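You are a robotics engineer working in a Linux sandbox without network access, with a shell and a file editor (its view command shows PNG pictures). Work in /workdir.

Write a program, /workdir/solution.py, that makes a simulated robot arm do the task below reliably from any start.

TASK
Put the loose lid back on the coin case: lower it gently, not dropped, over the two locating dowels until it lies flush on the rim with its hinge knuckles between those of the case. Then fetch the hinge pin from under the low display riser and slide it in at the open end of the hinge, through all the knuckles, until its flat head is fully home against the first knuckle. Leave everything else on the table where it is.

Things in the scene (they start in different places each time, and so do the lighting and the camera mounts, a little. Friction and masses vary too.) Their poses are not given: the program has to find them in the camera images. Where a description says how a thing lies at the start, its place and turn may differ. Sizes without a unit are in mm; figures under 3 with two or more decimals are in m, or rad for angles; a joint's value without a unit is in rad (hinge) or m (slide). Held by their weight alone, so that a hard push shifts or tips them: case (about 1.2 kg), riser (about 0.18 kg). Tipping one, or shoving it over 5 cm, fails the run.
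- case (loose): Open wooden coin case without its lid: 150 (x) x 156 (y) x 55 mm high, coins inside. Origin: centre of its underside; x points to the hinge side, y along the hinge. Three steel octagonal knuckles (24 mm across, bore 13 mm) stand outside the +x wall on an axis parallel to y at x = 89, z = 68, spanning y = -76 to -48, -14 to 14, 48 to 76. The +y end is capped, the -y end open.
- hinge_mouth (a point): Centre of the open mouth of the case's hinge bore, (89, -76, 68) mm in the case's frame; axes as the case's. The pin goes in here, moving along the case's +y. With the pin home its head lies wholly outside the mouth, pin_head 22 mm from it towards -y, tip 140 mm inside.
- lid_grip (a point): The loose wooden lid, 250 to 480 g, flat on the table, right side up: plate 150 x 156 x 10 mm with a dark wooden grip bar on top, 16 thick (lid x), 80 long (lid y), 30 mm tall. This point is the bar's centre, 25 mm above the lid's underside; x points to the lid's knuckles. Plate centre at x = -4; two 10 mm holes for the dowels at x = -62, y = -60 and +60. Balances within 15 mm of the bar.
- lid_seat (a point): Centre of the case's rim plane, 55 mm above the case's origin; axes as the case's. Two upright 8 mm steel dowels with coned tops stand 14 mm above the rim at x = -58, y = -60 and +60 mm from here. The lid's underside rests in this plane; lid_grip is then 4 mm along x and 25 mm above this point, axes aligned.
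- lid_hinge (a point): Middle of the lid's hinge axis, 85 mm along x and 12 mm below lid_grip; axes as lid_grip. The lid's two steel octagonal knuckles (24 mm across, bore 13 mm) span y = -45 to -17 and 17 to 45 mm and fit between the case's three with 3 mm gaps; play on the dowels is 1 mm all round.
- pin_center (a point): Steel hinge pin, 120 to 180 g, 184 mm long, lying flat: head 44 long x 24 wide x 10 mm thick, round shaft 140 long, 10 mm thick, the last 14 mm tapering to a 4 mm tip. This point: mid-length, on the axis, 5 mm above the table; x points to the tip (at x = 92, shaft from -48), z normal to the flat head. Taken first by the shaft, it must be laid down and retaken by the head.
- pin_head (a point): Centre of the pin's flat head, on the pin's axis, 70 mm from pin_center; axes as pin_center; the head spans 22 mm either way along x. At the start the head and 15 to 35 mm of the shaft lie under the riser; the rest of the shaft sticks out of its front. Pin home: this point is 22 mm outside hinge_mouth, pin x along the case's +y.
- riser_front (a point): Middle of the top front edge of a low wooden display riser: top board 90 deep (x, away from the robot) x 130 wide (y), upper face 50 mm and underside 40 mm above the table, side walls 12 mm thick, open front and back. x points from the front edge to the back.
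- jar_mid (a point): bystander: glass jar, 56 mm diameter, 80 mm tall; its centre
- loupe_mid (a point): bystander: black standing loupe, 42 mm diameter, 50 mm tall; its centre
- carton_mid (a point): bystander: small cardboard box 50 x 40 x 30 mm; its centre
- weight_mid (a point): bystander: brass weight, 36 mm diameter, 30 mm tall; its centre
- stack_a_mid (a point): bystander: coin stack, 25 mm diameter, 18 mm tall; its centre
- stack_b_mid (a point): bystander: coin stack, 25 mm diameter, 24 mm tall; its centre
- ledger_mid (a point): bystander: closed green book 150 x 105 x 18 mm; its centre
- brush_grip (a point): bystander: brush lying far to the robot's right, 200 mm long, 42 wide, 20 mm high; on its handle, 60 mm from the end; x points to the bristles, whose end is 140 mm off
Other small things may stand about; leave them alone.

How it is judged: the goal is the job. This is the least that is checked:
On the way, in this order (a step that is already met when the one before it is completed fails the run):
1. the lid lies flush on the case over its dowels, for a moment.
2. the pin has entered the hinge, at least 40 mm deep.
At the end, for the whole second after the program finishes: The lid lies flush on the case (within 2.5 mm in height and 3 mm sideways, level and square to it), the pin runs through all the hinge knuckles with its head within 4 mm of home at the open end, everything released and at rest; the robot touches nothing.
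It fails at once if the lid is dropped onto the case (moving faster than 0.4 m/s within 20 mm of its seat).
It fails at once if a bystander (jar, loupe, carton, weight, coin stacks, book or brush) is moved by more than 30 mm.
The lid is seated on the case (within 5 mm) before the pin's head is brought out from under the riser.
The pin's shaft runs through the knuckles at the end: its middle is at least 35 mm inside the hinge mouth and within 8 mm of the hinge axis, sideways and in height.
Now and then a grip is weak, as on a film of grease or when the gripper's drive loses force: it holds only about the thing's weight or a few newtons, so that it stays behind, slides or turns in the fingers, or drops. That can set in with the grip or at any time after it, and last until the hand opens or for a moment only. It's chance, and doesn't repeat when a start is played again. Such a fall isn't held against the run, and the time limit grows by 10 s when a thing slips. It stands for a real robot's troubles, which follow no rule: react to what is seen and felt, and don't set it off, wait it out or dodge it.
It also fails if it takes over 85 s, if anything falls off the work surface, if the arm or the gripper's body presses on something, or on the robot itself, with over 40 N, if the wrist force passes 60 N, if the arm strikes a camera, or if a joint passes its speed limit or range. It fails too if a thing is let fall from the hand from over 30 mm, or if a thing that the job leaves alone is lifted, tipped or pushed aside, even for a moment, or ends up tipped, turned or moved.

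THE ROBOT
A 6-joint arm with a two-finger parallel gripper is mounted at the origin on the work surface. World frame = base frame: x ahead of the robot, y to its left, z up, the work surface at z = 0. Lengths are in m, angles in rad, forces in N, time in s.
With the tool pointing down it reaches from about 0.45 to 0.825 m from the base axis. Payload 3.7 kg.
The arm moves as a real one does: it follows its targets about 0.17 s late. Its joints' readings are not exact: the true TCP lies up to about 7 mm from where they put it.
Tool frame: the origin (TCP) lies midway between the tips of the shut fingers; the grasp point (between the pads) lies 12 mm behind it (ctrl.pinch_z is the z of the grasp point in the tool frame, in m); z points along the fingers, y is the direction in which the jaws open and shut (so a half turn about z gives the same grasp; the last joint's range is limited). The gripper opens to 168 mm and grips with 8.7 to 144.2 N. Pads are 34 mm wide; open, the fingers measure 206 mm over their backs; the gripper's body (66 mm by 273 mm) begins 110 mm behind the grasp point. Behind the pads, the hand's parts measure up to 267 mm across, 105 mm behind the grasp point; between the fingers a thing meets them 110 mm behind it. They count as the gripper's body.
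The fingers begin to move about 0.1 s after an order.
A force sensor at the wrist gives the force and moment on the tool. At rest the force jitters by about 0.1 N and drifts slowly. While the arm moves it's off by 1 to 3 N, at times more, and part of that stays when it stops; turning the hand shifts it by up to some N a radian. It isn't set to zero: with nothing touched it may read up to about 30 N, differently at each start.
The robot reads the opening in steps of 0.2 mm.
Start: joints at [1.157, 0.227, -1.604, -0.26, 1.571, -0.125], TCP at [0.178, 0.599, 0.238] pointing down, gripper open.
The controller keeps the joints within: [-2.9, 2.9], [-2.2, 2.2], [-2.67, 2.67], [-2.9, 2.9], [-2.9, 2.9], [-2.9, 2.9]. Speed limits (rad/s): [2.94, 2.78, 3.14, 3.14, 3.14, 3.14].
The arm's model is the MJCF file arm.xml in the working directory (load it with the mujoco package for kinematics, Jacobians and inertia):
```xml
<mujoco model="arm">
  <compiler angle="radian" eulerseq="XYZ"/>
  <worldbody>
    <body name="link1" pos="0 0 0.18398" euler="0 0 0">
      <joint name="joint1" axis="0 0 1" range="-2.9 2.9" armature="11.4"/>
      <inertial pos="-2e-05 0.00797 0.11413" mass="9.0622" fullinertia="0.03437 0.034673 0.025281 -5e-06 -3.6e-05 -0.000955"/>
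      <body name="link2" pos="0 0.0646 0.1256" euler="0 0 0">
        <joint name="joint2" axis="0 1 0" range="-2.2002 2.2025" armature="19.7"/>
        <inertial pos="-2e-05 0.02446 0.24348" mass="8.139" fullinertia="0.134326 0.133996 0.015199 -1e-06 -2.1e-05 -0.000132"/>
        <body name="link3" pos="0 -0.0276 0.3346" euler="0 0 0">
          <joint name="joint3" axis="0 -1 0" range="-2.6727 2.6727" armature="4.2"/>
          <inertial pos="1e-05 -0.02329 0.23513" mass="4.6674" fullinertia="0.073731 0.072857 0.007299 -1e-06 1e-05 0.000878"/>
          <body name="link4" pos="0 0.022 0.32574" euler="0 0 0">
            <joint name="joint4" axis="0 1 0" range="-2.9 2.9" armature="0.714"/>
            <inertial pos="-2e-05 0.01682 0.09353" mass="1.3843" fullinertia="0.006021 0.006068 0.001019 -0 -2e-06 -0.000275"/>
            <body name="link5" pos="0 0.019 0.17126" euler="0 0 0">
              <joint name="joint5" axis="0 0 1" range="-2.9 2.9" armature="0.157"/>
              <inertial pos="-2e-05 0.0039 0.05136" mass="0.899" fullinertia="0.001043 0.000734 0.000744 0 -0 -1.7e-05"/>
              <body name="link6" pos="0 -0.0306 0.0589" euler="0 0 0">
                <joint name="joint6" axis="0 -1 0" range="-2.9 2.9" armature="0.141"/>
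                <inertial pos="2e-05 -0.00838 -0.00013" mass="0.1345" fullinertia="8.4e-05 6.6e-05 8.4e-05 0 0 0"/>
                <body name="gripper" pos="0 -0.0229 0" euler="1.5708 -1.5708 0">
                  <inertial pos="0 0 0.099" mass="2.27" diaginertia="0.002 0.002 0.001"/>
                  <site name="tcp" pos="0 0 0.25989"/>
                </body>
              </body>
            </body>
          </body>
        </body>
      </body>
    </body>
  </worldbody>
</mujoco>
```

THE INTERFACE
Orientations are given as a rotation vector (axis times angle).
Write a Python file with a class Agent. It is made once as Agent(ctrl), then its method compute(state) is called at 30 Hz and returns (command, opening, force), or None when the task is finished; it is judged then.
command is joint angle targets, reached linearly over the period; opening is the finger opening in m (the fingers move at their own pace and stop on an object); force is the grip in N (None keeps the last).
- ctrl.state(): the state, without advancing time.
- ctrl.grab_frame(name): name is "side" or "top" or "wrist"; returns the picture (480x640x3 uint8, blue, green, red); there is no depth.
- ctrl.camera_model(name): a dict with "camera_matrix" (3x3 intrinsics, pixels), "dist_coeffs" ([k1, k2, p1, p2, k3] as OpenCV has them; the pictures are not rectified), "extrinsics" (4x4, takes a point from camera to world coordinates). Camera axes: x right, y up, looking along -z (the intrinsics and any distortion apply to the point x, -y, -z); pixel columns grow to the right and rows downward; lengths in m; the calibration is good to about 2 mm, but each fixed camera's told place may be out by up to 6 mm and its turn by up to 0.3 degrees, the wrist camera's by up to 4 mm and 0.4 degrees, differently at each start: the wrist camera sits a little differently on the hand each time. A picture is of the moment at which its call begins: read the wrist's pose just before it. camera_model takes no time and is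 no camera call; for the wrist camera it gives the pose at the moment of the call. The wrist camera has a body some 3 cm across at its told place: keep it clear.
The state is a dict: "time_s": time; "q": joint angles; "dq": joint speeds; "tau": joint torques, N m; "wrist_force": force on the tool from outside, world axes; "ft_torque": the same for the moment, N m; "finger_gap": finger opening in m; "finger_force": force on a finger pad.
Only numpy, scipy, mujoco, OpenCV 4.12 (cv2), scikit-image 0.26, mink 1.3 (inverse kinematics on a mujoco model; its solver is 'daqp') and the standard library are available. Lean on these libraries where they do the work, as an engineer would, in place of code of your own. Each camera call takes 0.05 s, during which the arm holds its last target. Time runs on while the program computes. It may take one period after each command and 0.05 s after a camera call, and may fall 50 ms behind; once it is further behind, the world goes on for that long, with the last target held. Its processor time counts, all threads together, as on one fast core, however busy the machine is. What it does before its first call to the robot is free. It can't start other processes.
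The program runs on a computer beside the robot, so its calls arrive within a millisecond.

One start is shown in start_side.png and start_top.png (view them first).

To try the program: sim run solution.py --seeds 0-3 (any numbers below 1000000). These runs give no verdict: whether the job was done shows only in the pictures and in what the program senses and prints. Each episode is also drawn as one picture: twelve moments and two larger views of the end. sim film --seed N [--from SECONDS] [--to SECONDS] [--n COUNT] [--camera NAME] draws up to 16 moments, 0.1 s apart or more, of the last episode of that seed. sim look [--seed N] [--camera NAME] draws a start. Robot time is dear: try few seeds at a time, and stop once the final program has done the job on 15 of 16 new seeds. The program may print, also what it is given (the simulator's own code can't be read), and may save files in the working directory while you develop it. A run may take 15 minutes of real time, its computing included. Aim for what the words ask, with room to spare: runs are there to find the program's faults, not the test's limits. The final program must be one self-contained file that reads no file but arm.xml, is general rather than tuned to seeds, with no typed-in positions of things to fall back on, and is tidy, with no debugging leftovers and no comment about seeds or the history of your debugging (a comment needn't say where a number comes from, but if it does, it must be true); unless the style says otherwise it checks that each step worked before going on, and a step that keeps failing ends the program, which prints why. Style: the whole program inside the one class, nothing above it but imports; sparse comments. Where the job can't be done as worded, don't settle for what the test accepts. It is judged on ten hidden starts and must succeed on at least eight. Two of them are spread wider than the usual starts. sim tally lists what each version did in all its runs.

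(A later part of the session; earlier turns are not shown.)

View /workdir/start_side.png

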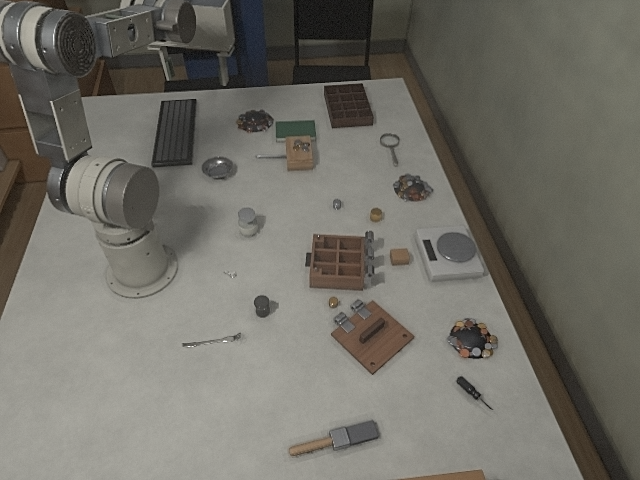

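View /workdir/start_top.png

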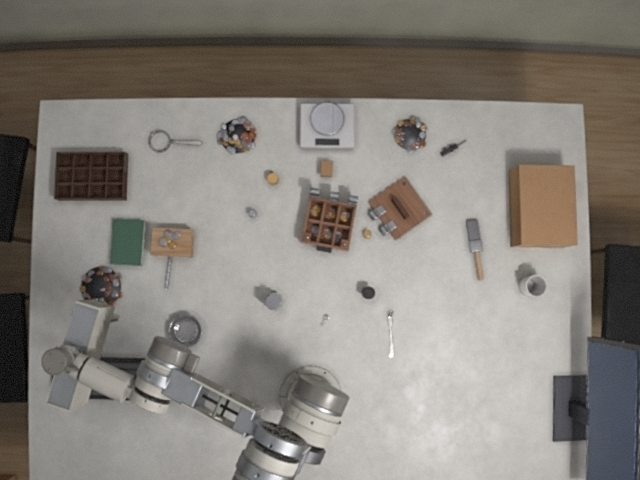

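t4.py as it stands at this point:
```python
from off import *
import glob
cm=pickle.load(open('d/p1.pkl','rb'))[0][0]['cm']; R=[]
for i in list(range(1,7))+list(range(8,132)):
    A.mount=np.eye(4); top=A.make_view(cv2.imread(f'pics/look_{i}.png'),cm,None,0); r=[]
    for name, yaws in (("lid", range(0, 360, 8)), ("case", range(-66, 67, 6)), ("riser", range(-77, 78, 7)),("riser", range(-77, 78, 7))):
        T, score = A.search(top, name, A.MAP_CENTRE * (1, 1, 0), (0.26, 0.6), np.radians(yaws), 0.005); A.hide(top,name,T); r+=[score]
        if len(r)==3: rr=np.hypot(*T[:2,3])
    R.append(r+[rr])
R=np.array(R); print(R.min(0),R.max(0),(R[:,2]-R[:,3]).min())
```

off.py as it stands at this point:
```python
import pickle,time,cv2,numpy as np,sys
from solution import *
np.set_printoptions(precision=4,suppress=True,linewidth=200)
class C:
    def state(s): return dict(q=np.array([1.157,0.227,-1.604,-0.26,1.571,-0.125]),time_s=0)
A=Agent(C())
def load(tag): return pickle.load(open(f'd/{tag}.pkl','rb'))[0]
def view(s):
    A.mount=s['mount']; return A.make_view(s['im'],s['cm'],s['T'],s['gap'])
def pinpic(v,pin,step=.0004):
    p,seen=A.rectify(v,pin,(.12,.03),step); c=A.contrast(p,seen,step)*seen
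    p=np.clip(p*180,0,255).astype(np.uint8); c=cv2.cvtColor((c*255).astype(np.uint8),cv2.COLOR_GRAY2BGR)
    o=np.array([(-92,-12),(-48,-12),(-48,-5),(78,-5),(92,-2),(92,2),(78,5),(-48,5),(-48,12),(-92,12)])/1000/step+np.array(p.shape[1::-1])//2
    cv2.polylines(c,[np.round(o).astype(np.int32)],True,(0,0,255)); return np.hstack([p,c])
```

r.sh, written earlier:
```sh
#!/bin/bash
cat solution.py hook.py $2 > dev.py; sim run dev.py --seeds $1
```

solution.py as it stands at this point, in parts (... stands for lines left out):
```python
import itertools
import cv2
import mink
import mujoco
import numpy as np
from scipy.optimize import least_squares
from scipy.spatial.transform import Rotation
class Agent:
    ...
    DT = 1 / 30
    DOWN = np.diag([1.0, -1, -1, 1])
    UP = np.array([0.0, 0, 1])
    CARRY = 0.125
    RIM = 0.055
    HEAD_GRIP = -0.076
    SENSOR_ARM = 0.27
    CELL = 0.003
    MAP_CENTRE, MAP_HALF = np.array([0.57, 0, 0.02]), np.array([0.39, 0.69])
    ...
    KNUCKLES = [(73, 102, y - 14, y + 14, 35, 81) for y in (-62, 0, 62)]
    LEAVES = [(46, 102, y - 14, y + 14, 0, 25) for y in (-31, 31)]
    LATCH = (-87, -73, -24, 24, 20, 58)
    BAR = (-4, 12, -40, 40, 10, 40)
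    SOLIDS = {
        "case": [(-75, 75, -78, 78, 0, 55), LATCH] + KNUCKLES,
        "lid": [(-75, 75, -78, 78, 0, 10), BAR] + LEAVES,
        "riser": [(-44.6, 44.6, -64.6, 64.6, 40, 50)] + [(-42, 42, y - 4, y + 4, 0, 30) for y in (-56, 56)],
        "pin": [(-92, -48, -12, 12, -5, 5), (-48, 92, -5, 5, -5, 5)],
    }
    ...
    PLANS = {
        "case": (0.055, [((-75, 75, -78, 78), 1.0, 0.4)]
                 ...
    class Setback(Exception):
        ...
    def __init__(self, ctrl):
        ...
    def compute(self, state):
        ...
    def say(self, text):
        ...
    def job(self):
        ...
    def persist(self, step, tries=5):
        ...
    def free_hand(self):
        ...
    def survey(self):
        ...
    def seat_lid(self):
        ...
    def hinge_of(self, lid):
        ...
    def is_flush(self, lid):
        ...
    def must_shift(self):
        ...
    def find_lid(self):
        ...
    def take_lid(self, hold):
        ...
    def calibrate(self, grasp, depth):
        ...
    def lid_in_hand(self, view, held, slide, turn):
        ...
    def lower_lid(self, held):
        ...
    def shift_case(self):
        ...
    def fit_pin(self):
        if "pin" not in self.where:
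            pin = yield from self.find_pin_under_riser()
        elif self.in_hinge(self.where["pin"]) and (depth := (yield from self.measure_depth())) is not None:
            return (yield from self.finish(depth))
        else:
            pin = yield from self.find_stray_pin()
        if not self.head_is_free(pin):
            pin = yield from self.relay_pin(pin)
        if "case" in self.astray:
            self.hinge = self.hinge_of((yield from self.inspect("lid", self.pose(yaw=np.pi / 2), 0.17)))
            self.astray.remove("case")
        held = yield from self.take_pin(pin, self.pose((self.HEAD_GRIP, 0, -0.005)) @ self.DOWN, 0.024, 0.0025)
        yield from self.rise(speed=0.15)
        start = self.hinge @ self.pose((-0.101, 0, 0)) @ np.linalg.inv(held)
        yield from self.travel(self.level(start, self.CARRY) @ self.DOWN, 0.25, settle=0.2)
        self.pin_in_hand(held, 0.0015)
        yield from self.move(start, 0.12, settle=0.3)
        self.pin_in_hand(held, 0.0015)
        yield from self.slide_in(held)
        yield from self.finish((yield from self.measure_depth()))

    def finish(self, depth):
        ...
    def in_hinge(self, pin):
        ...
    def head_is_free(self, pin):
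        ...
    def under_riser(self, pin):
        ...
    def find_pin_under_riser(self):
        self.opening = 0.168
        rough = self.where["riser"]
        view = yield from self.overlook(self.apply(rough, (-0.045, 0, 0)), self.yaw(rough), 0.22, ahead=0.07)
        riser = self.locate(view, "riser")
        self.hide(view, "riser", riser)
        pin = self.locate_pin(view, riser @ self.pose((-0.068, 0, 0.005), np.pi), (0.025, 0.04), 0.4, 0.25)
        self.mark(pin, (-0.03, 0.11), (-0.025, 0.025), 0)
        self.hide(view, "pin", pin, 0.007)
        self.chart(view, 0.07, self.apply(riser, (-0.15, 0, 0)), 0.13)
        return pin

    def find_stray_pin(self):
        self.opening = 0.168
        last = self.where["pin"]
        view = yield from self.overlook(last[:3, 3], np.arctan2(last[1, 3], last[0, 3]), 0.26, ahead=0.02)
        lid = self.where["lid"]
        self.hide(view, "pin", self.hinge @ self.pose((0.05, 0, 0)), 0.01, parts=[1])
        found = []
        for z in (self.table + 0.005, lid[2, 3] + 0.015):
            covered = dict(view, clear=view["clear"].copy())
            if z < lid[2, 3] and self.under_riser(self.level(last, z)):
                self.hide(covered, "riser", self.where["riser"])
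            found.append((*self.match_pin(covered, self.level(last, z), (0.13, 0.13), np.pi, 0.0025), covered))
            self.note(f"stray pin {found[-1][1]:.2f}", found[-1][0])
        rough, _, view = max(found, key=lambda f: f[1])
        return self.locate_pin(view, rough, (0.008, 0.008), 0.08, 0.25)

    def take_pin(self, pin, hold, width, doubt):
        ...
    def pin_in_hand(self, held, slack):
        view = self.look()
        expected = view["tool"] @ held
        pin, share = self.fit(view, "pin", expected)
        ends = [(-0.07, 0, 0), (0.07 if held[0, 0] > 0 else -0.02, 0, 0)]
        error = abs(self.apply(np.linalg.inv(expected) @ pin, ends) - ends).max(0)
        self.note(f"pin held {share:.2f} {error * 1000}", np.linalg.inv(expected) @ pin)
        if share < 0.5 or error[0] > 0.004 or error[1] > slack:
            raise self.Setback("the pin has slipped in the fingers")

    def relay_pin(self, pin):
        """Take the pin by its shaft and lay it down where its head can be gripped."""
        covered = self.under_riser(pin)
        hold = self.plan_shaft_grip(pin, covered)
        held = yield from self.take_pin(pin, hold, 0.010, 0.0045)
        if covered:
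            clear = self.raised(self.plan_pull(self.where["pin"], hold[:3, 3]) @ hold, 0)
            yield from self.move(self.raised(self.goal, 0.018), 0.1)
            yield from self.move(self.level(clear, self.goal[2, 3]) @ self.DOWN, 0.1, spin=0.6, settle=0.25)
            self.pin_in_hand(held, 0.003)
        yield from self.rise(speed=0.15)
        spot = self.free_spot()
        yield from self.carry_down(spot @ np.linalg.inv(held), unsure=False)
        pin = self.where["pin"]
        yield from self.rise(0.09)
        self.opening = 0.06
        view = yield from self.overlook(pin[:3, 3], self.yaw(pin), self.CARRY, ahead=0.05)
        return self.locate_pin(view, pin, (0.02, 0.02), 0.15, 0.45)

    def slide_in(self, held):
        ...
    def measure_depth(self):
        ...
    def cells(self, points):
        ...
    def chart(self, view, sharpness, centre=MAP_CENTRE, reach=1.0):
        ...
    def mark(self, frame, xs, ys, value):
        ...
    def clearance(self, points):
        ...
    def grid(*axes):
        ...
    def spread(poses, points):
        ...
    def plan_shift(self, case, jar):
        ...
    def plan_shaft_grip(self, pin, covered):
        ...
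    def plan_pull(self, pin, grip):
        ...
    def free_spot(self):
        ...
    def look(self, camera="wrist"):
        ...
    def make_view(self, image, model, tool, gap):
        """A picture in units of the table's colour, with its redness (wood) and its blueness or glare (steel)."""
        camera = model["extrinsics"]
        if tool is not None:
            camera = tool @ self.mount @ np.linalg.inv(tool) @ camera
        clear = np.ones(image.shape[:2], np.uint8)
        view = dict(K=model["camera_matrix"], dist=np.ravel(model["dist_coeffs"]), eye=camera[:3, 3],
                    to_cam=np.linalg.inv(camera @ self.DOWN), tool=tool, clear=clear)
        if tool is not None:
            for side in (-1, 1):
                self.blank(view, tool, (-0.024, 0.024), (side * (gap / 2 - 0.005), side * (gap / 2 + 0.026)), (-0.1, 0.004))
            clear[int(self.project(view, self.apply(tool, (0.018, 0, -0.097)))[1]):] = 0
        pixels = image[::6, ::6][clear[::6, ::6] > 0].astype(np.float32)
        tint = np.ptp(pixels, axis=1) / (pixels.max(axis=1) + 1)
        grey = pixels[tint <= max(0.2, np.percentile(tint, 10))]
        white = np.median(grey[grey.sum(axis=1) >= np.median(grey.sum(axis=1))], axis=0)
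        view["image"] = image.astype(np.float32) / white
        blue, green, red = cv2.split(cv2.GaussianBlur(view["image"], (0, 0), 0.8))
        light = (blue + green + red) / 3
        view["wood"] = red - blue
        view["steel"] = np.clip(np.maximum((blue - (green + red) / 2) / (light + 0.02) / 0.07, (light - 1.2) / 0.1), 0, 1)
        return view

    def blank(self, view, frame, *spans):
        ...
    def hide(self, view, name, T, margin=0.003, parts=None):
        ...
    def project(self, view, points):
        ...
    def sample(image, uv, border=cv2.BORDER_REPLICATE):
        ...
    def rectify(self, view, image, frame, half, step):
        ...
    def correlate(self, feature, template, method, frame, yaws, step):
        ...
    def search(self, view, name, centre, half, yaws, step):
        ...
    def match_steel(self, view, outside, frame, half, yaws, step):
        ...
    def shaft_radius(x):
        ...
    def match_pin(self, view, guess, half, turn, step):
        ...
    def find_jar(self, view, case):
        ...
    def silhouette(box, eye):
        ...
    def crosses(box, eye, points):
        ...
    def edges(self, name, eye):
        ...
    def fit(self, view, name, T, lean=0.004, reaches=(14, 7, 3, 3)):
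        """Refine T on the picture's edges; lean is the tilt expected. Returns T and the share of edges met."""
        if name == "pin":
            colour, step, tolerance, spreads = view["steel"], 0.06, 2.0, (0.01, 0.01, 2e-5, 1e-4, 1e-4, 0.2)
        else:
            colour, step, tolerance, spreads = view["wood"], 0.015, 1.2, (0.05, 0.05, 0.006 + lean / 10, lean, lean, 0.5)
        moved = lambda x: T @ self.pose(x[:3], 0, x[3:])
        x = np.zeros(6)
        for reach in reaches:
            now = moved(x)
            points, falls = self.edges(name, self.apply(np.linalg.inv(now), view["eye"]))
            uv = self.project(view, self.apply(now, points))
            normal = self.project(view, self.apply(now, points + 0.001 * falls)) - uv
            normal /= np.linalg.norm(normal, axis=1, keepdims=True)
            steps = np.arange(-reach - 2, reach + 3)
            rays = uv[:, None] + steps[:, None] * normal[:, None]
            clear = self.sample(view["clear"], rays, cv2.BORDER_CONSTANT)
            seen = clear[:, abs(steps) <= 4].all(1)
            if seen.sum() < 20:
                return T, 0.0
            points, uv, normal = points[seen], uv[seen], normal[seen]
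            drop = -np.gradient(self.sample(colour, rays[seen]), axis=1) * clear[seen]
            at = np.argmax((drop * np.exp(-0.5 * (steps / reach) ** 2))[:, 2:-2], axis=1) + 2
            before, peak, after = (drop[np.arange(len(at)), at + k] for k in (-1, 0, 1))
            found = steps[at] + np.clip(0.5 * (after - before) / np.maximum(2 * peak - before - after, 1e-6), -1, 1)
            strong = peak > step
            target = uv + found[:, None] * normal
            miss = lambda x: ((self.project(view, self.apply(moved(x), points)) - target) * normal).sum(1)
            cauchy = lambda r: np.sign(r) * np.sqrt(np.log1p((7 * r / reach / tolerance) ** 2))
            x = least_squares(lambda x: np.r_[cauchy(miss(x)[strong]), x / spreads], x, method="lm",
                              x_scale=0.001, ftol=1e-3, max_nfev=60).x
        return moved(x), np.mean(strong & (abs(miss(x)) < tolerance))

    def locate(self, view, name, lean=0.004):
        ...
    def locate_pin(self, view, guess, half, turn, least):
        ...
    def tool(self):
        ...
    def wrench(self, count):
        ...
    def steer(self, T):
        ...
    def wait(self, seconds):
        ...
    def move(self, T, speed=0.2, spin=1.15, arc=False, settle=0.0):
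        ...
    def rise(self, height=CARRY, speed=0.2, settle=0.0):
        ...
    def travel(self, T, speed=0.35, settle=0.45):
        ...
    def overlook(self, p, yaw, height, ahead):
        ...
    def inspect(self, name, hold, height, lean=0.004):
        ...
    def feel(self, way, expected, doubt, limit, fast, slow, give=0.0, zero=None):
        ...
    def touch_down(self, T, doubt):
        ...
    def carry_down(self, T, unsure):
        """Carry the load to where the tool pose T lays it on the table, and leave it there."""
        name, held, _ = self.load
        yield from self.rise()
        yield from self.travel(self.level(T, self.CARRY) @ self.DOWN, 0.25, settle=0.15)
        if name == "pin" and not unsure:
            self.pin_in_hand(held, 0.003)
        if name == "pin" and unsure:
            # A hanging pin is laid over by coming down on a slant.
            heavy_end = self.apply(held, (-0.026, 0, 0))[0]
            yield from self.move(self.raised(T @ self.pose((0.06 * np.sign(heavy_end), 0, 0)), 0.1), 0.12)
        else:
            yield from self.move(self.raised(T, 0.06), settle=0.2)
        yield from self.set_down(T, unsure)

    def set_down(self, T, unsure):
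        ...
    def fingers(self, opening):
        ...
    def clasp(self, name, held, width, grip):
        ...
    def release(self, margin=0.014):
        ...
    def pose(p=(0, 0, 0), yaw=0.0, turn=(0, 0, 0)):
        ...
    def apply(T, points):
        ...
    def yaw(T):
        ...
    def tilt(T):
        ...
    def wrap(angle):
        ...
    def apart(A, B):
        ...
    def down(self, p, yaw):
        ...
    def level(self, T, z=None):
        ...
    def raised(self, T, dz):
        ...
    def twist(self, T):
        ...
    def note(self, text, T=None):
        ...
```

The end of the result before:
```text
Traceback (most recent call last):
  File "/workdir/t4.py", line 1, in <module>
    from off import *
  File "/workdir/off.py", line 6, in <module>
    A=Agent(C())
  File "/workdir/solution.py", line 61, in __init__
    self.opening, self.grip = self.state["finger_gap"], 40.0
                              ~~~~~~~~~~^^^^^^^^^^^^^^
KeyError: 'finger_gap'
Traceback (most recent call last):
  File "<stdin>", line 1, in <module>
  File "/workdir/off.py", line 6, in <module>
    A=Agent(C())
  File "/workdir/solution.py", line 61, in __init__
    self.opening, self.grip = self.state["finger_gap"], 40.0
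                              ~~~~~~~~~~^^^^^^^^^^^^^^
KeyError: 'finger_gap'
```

```bash
cd /workdir; sed -i 's/time_s=0)/time_s=0,finger_gap=.168)/' off.py; python t4.py; python - <<'E'
from off import *
S=load('5342')
s=S[7]; v=view(s); A.where['riser']=s['known']['riser']; r=A.locate(v,'riser'); A.hide(v,'riser',r)
t=time.time(); pin=A.locate_pin(v, r @ A.pose((-0.068, 0, 0.005), np.pi), (0.025, 0.04), 0.4,.2); A.note('rel %.2f'%(time.time()-t),np.linalg.inv(r)@pin)
s=S[9]; v=view(s); A.note('exp',s['known']['pin']); pin=A.locate_pin(v,s['known']['pin'],(.02,.02),.15,.3)
t=time.time(); T,sc=A.match_pin(v,s['known']['pin']@A.pose((.05,.05,0),1),(.13,.13),np.pi,.0025); A.note(f'{sc} {time.time()-t}',T)
for i in (8,11,12):
    s=S[i]; v=view(s); e=s['T']@A.DOWN@A.pose((.037,0,.0045)) if i>8 else s['T']@A.DOWN@A.pose((.008,0,.004),np.pi); T,sc=A.fit(v,'pin',e); A.note(f'{sc}',np.linalg.inv(e)@T)
s=S[5]; v=view(s); A.hide(v,'lid',s['T']@np.linalg.inv(A.pose((.004,0,.011),np.pi/2)@A.DOWN)); T,sc=A.fit(v,'case',s['known']['case'],reaches=(24,12,6,3,3)); A.note(f'{sc}',T)
E
```

```text
[0.8004 0.6507 0.6153 0.3697 0.5529] [0.92   0.8401 0.8145 0.5418 0.7504] 0.18688854575157166
  0.0 s     riser 1.00  [608.9 233.5  -4.1] [  0.11  -0.04 -38.59]
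  0.0 s     pin 0.15 0.54  [551.4 284.1   0.9] [ -0.     0.   149.95]
Traceback (most recent call last):
  File "<stdin>", line 4, in <module>
  File "/workdir/solution.py", line 773, in locate_pin
    raise self.Setback("the wrist camera does not show the pin")
solution.Agent.Setback: the wrist camera does not show the pin
```

```bash
cd /workdir; python - <<'E'
from off import *
S=load('5342'); o=[]
def pic(v,pin,step=.0004):
    p,seen=A.rectify(v,v['image'],pin,(.12,.025),step); I=cv2.GaussianBlur(v['image'],(0,0),.8); b,g,r=cv2.split(I)
    c,_=A.rectify(v,(b-(g+r)/2)/(I.mean(2)+.02),pin,(.12,.025),step)
    print((c[42:84:2,330:450].mean(1)*1000).astype(int)); print((c[62,40:160:4]*1000).astype(int))
    p=np.clip(p*180,0,255).astype(np.uint8); c=cv2.cvtColor((np.clip(c/.1,0,1)*255).astype(np.uint8),cv2.COLOR_GRAY2BGR)
    q=np.array([(-92,-12),(-48,-12),(-48,-5),(78,-5),(92,-2),(92,2),(78,5),(-48,5),(-48,12),(-92,12)])/1000/step+np.array(p.shape[1::-1])//2
    for k in (c,): cv2.polylines(k,[np.round(q).astype(np.int32)],True,(0,0,255))
    return np.hstack([p,c])
s=S[7]; v=view(s); o.append(pic(v,A.pose((.5514,.2841,.001),np.radians(149.95))))
s=S[9]; v=view(s); T,sc=A.match_pin(v,s['known']['pin'],(.02,.02),.15,.0015); T,q=A.fit(v,'pin',T); print(sc,q); o.append(pic(v,T))
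for i in (8,11):
    s=S[i]; v=view(s); e=s['T']@A.DOWN@A.pose((.037,0,.0045)) if i>8 else s['T']@A.DOWN@A.pose((.008,0,.004),np.pi); T,sc=A.fit(v,'pin',e); A.note(f'{sc}',np.linalg.inv(e)@T); o.append(pic(v,T))
cv2.imwrite('m.png',np.vstack(o))
E
```

View /workdir/m.png

```text
[ 2  6 10 19 33 46 53 57 57 56 52 44 32 19  8  2  0 -1 -2 -2 -2]
[  23  -16 -183 -534 -454 -510 -529 -502 -399 -234  -82   -8   18   29   33   33   32   31   27   19   17   24   31   35   30    3  -69 -198 -239 -254]
0.570226788520813 0.8863636363636364
[-14 -11  -7   0  11  26  38  47  53  56  58  58  57  54  47  34  19  10   5   0  -2]
[ 0  0  0  0  0  9 27 51 63 65 66 65 65 64 63 64 65 64 63 64 65 66 66 64 66 65 65 66 66 65]
  0.0 s     0.6326530612244898  [ 8.1  2.1 -0. ] [ 0.   -0.    0.28]
[-83 -90 -88 -82 -79 -71 -54 -35 -25 -16  -9  -6  -6   0   8   5  -2  -8 -13 -16 -22]
[-303 -319 -336 -272 -132  -16   -2    9   57   64   64   64   67   60   65   61   60   57   60   58   56   58   56   55   58   60   53   52   56   56]
  0.0 s     0.5205479452054794  [-5.3  3.6 -0. ] [0.   0.   1.73]
[ 0  5  4  5 29 46 55 59 59 58 55 51 39 19  8  5  0 -1 -1 -1 -1]
[-32 -31 -30 -34 -20  -4  -3   0  10  27  55  65  66  67  64  66  66  63  65  63  62  62  61  61  63  61  61  60  59  60]
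```

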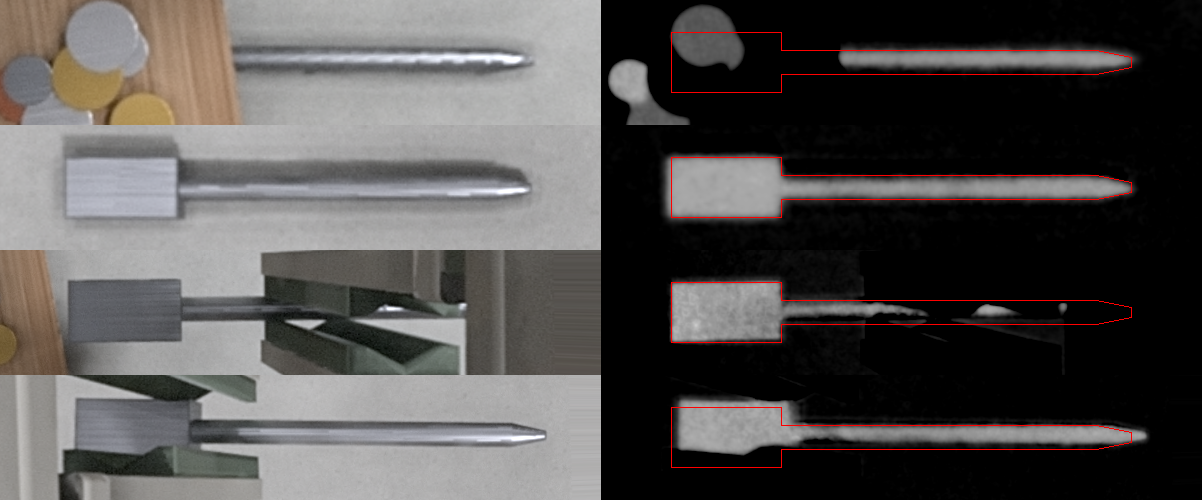

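```bash
cd /workdir; python - <<'E'
s=open('solution.py').read()
s=s.replace("(light + 0.02) / 0.07,","(light + 0.02) / 0.055,")
s=s.replace("(0.025, 0.04), 0.4, 0.25)","(0.025, 0.04), 0.4, 0.08)")
s=s.replace("(0.008, 0.008), 0.08, 0.25)","(0.008, 0.008), 0.08, 0.12)")
s=s.replace("(0.02, 0.02), 0.15, 0.45)","(0.02, 0.02), 0.15, 0.3)")
s=s.replace('view["steel"], 0.06, 2.0,','view["steel"], 0.04, 2.5,')
s=s.replace("""        yield from self.rise(speed=0.15)
        start = self.hinge @ self.pose((-0.101, 0, 0)) @ np.linalg.inv(held)
        yield from self.travel(self.level(start, self.CARRY) @ self.DOWN, 0.25, settle=0.2)
        self.pin_in_hand(held, 0.0015)
        yield from self.move(start, 0.12, settle=0.3)
        self.pin_in_hand(held, 0.0015)
""","""        yield from self.rise(speed=0.15, settle=0.2)
        held = self.pin_in_hand(held, 0.004)
        start = self.hinge @ self.pose((-0.101, 0, 0)) @ np.linalg.inv(held)
        yield from self.travel(self.level(start, self.CARRY) @ self.DOWN, 0.25, settle=0.2)
        self.pin_in_hand(held, 0.0015)
        yield from self.move(start, 0.12, settle=0.3)
        self.pin_in_hand(held, 0.0015)
""")
s=s.replace("""            raise self.Setback("the pin has slipped in the fingers")
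""","""            raise self.Setback("the pin has slipped in the fingers")
        change = np.linalg.inv(expected) @ pin
        return held @ self.pose((0, change[1, 3], 0), self.yaw(change))
""")
s=s.replace("self.pin_in_hand(held, 0.003)","self.pin_in_hand(held, 0.005)")
s=s.replace("error[0] > 0.004","error[0] > 0.006")
open('solution.py','w').write(s)
E
./r.sh 0
```

```text
seed 0: stopped at 85.00 s: out of time (85.0 s, 1.38 s of it while the program computed)
  peaks (forces smoothed over 0.04 s; joint_speed as a share of its limit): {'wrist_N': 18.47, 'joint_speed': 0.66}
  printed:
    TAG 5342
      0.0 s     top lid 0.90  [ 495. -375.    0.] [  0.   0. -16.]
      0.0 s     top case 0.77  [555. -60.   0.] [  0.   0. -12.]
      0.0 s     top riser 0.72  [615. 235.   0.] [  0.   0. -35.]
      3.2 s     case 0.86  [543.7 -63.9  -4.5] [  0.07   0.15 -11.73]
      3.2 s     jar score 0.00  [  23. -248.   80.] [ 0.  0. -0.]
      3.2 s     flush [-55. -55. -55.]  [ 483.7 -378.9   -4.5] [  0.   0. -16.]
      5.2 s     case 1.00  [547.4 -66.8  -4. ] [ -0.08   0.28 -11.68]
      6.8 s     lid 0.92  [ 489.9 -380.8   -4.2] [ -0.17   0.47 -18.98]
     10.8 s     touch late -0.0006790136117044571
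     11.3 s     gap 0.0158
     11.3 s     mount  [ 0. -1. -0.] [0.   0.   0.19]
     12.5 s     held 0.93  [ 0.  -0.1 -0.4] [-0.21 -0.22 -0.  ]
     14.2 s     held 0.90  [ 0.1 -0.4 -0.3] [-0.09 -0.22 -0.03]
     14.2 s     hover 1.00  [0.6 0.4 0. ] [-0.01  0.   -0.04]
     17.8 s     seat late -0.0012949632770848166
     19.6 s     lid 0.91  [547.2 -67.   51.5] [ -0.17   0.49 -11.95]
     19.6 s     flush [0.5199 0.5199 0.5199]  [547.2 -67.   51.5] [  0.     0.   -11.95]
     19.6 s  the lid is seated
     22.6 s     riser 1.00  [608.9 233.4  -3.8] [  0.02  -0.09 -38.55]
     22.6 s     pin 0.23 0.57  [550.6 284.6   1.2] [  0.     0.   149.71]
     23.7 s     closer 0.61  [-0.2 -0.4 -0. ] [-0.    0.    0.09]
     27.0 s     touch late -0.00023969929717581467
     27.5 s     gap 0.0087
     27.5 s     pull [-0.0724  0.      0.    ] cost 0.000
     29.0 s     pin held 0.92 [0.3691 0.3135 0.001 ]  [ 0.4  0.2 -0. ] [ 0.   -0.   -0.11]
     29.9 s     spot [ 0.72   -0.265   0.9696] room 0.063
     32.6 s     pin held 0.89 [0.5814 2.0536 0.0009]  [ 0.6  2.5 -0. ] [ 0.  -0.   1.4]
     36.3 s     laid late 0.0005605545145398461
     40.6 s     pin 0.73 0.94  [ 717.  -269.4    0.8] [-0.01 -0.   55.84]
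     41.4 s     closer 0.97  [ 0.6 -0.6 -0. ] [-0.   -0.   -0.13]
     44.2 s     touch late -0.00020413033253594004
     44.7 s     gap 0.0234
     45.8 s     pin held 0.82 [1.164  1.5641 0.0005]  [ 1.2  1.1 -0. ] [ 0.    0.   -0.42]
     46.7 s     pin held 0.71 [1.4189 0.2434 0.0003]  [ 1.4 -0.1 -0. ] [ 0.    0.   -0.12]
     47.7 s     pin held 0.65 [20.2345  0.4314  0.0003]  [-20.2  -0.2  -0. ] [ 0.   0.  -0.2]
     47.7 s  trying again: the pin has slipped in the fingers
     47.7 s     spot [ 0.72   -0.265   0.9696] room 0.063
     57.4 s     stray pin 0.65  [ 716.4 -261.4    1. ] [ 0.    0.   55.55]
     57.4 s     stray pin 0.52  [ 733.1 -254.7   66.5] [ 0.    0.   55.55]
     57.4 s     pin 0.72 1.00  [ 717.4 -260.6    1. ] [ 0.   -0.   55.76]
     59.6 s     closer 0.97  [-1.3 -4.  -0. ] [-0.   -0.    0.09]
     62.5 s     touch late 9.859440257775631e-06
     62.9 s     gap 0.0234
     64.1 s     pin held 0.63 [0.6437 3.4086 0.0004]  [-0.6  0.6 -0. ] [ 0.    0.   -2.33]
     64.9 s     pin held 0.52 [8.8524 2.3266 0.0001]  [-8.8  0.3 -0. ] [0.   0.   1.69]
     64.9 s  trying again: the pin has slipped in the fingers
     64.9 s     spot [ 0.72   -0.265   0.9696] room 0.063
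     74.1 s     stray pin 0.65  [ 716.4 -261.4    1. ] [ 0.    0.   55.55]
     74.1 s     stray pin 0.51  [ 733.1 -254.7   66.5] [ 0.    0.   55.55]
     74.1 s     pin 0.72 1.00  [ 717.7 -260.5    1. ] [ 0.   -0.   55.65]
     76.2 s     closer 0.99  [-1.6 -3.9 -0. ] [-0.   -0.    0.09]
     79.1 s     touch late 8.370614094532769e-06
     79.6 s     gap 0.0234
     80.7 s     pin held 0.54 [1.5992 3.0354 0.0004]  [ 1.5  0.4 -0. ] [-0.    0.   -2.16]
     81.6 s     pin held 0.54 [11.7718  2.1299  0.0002]  [-11.7   0.3  -0. ] [0.  0.  1.5]
     81.6 s  trying again: the pin has slipped in the fingers
     81.6 s     spot [ 0.72   -0.265   0.9696] room 0.063
seed 0 drawn, picture: /workdir/pics/film_5_0.png
1 run
```

```bash
cd /workdir; python - <<'E'
from off import *
S=load('5342'); o=[]
print([(i,round(s['t'],1)) for i,s in enumerate(S)])
for i,s in enumerate(S):
    if round(s['t'],1) in (3.2,22.6,29.0,32.6,45.8,47.7,64.1,64.9):
        v=view(s); im=s['im'].copy(); st=cv2.cvtColor((v['steel']*255).astype(np.uint8),cv2.COLOR_GRAY2BGR)
        if s['load']:
            e=s['T']@s['load'][1]; P,F=A.edges('pin',A.apply(np.linalg.inv(e),v['eye']))
            for p in A.project(v,A.apply(e,P)): cv2.circle(st,tuple(np.round(p).astype(int)),0,(0,0,255))
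            im=cv2.resize(im[:360,240:480],None,fx=4/3,fy=4/3); st=cv2.resize(st[:360,240:480],None,fx=4/3,fy=4/3); o.append(np.hstack([im,st]))
        else: o.append(im)
b=S[-1]['busy']; o.append(cv2.resize(cv2.cvtColor(b.T[::-1,::-1]*255,cv2.COLOR_GRAY2BGR),(640,480)))
cv2.imwrite('m.png',np.vstack([np.hstack(o[i:i+3]) for i in (0,3,6)]))
E
```

View /workdir/m.png

```text
[(0, 0.0), (1, 3.2), (2, 5.2), (3, 6.8), (4, 11.3), (5, 12.5), (6, 14.2), (7, 19.6), (8, 22.6), (9, 23.7), (10, 29.0), (11, 32.6), (12, 40.6), (13, 41.4), (14, 45.8), (15, 46.7), (16, 47.7), (17, 57.4), (18, 59.6), (19, 64.1), (20, 64.9), (21, 74.1), (22, 76.2), (23, 80.7), (24, 81.6)]
```

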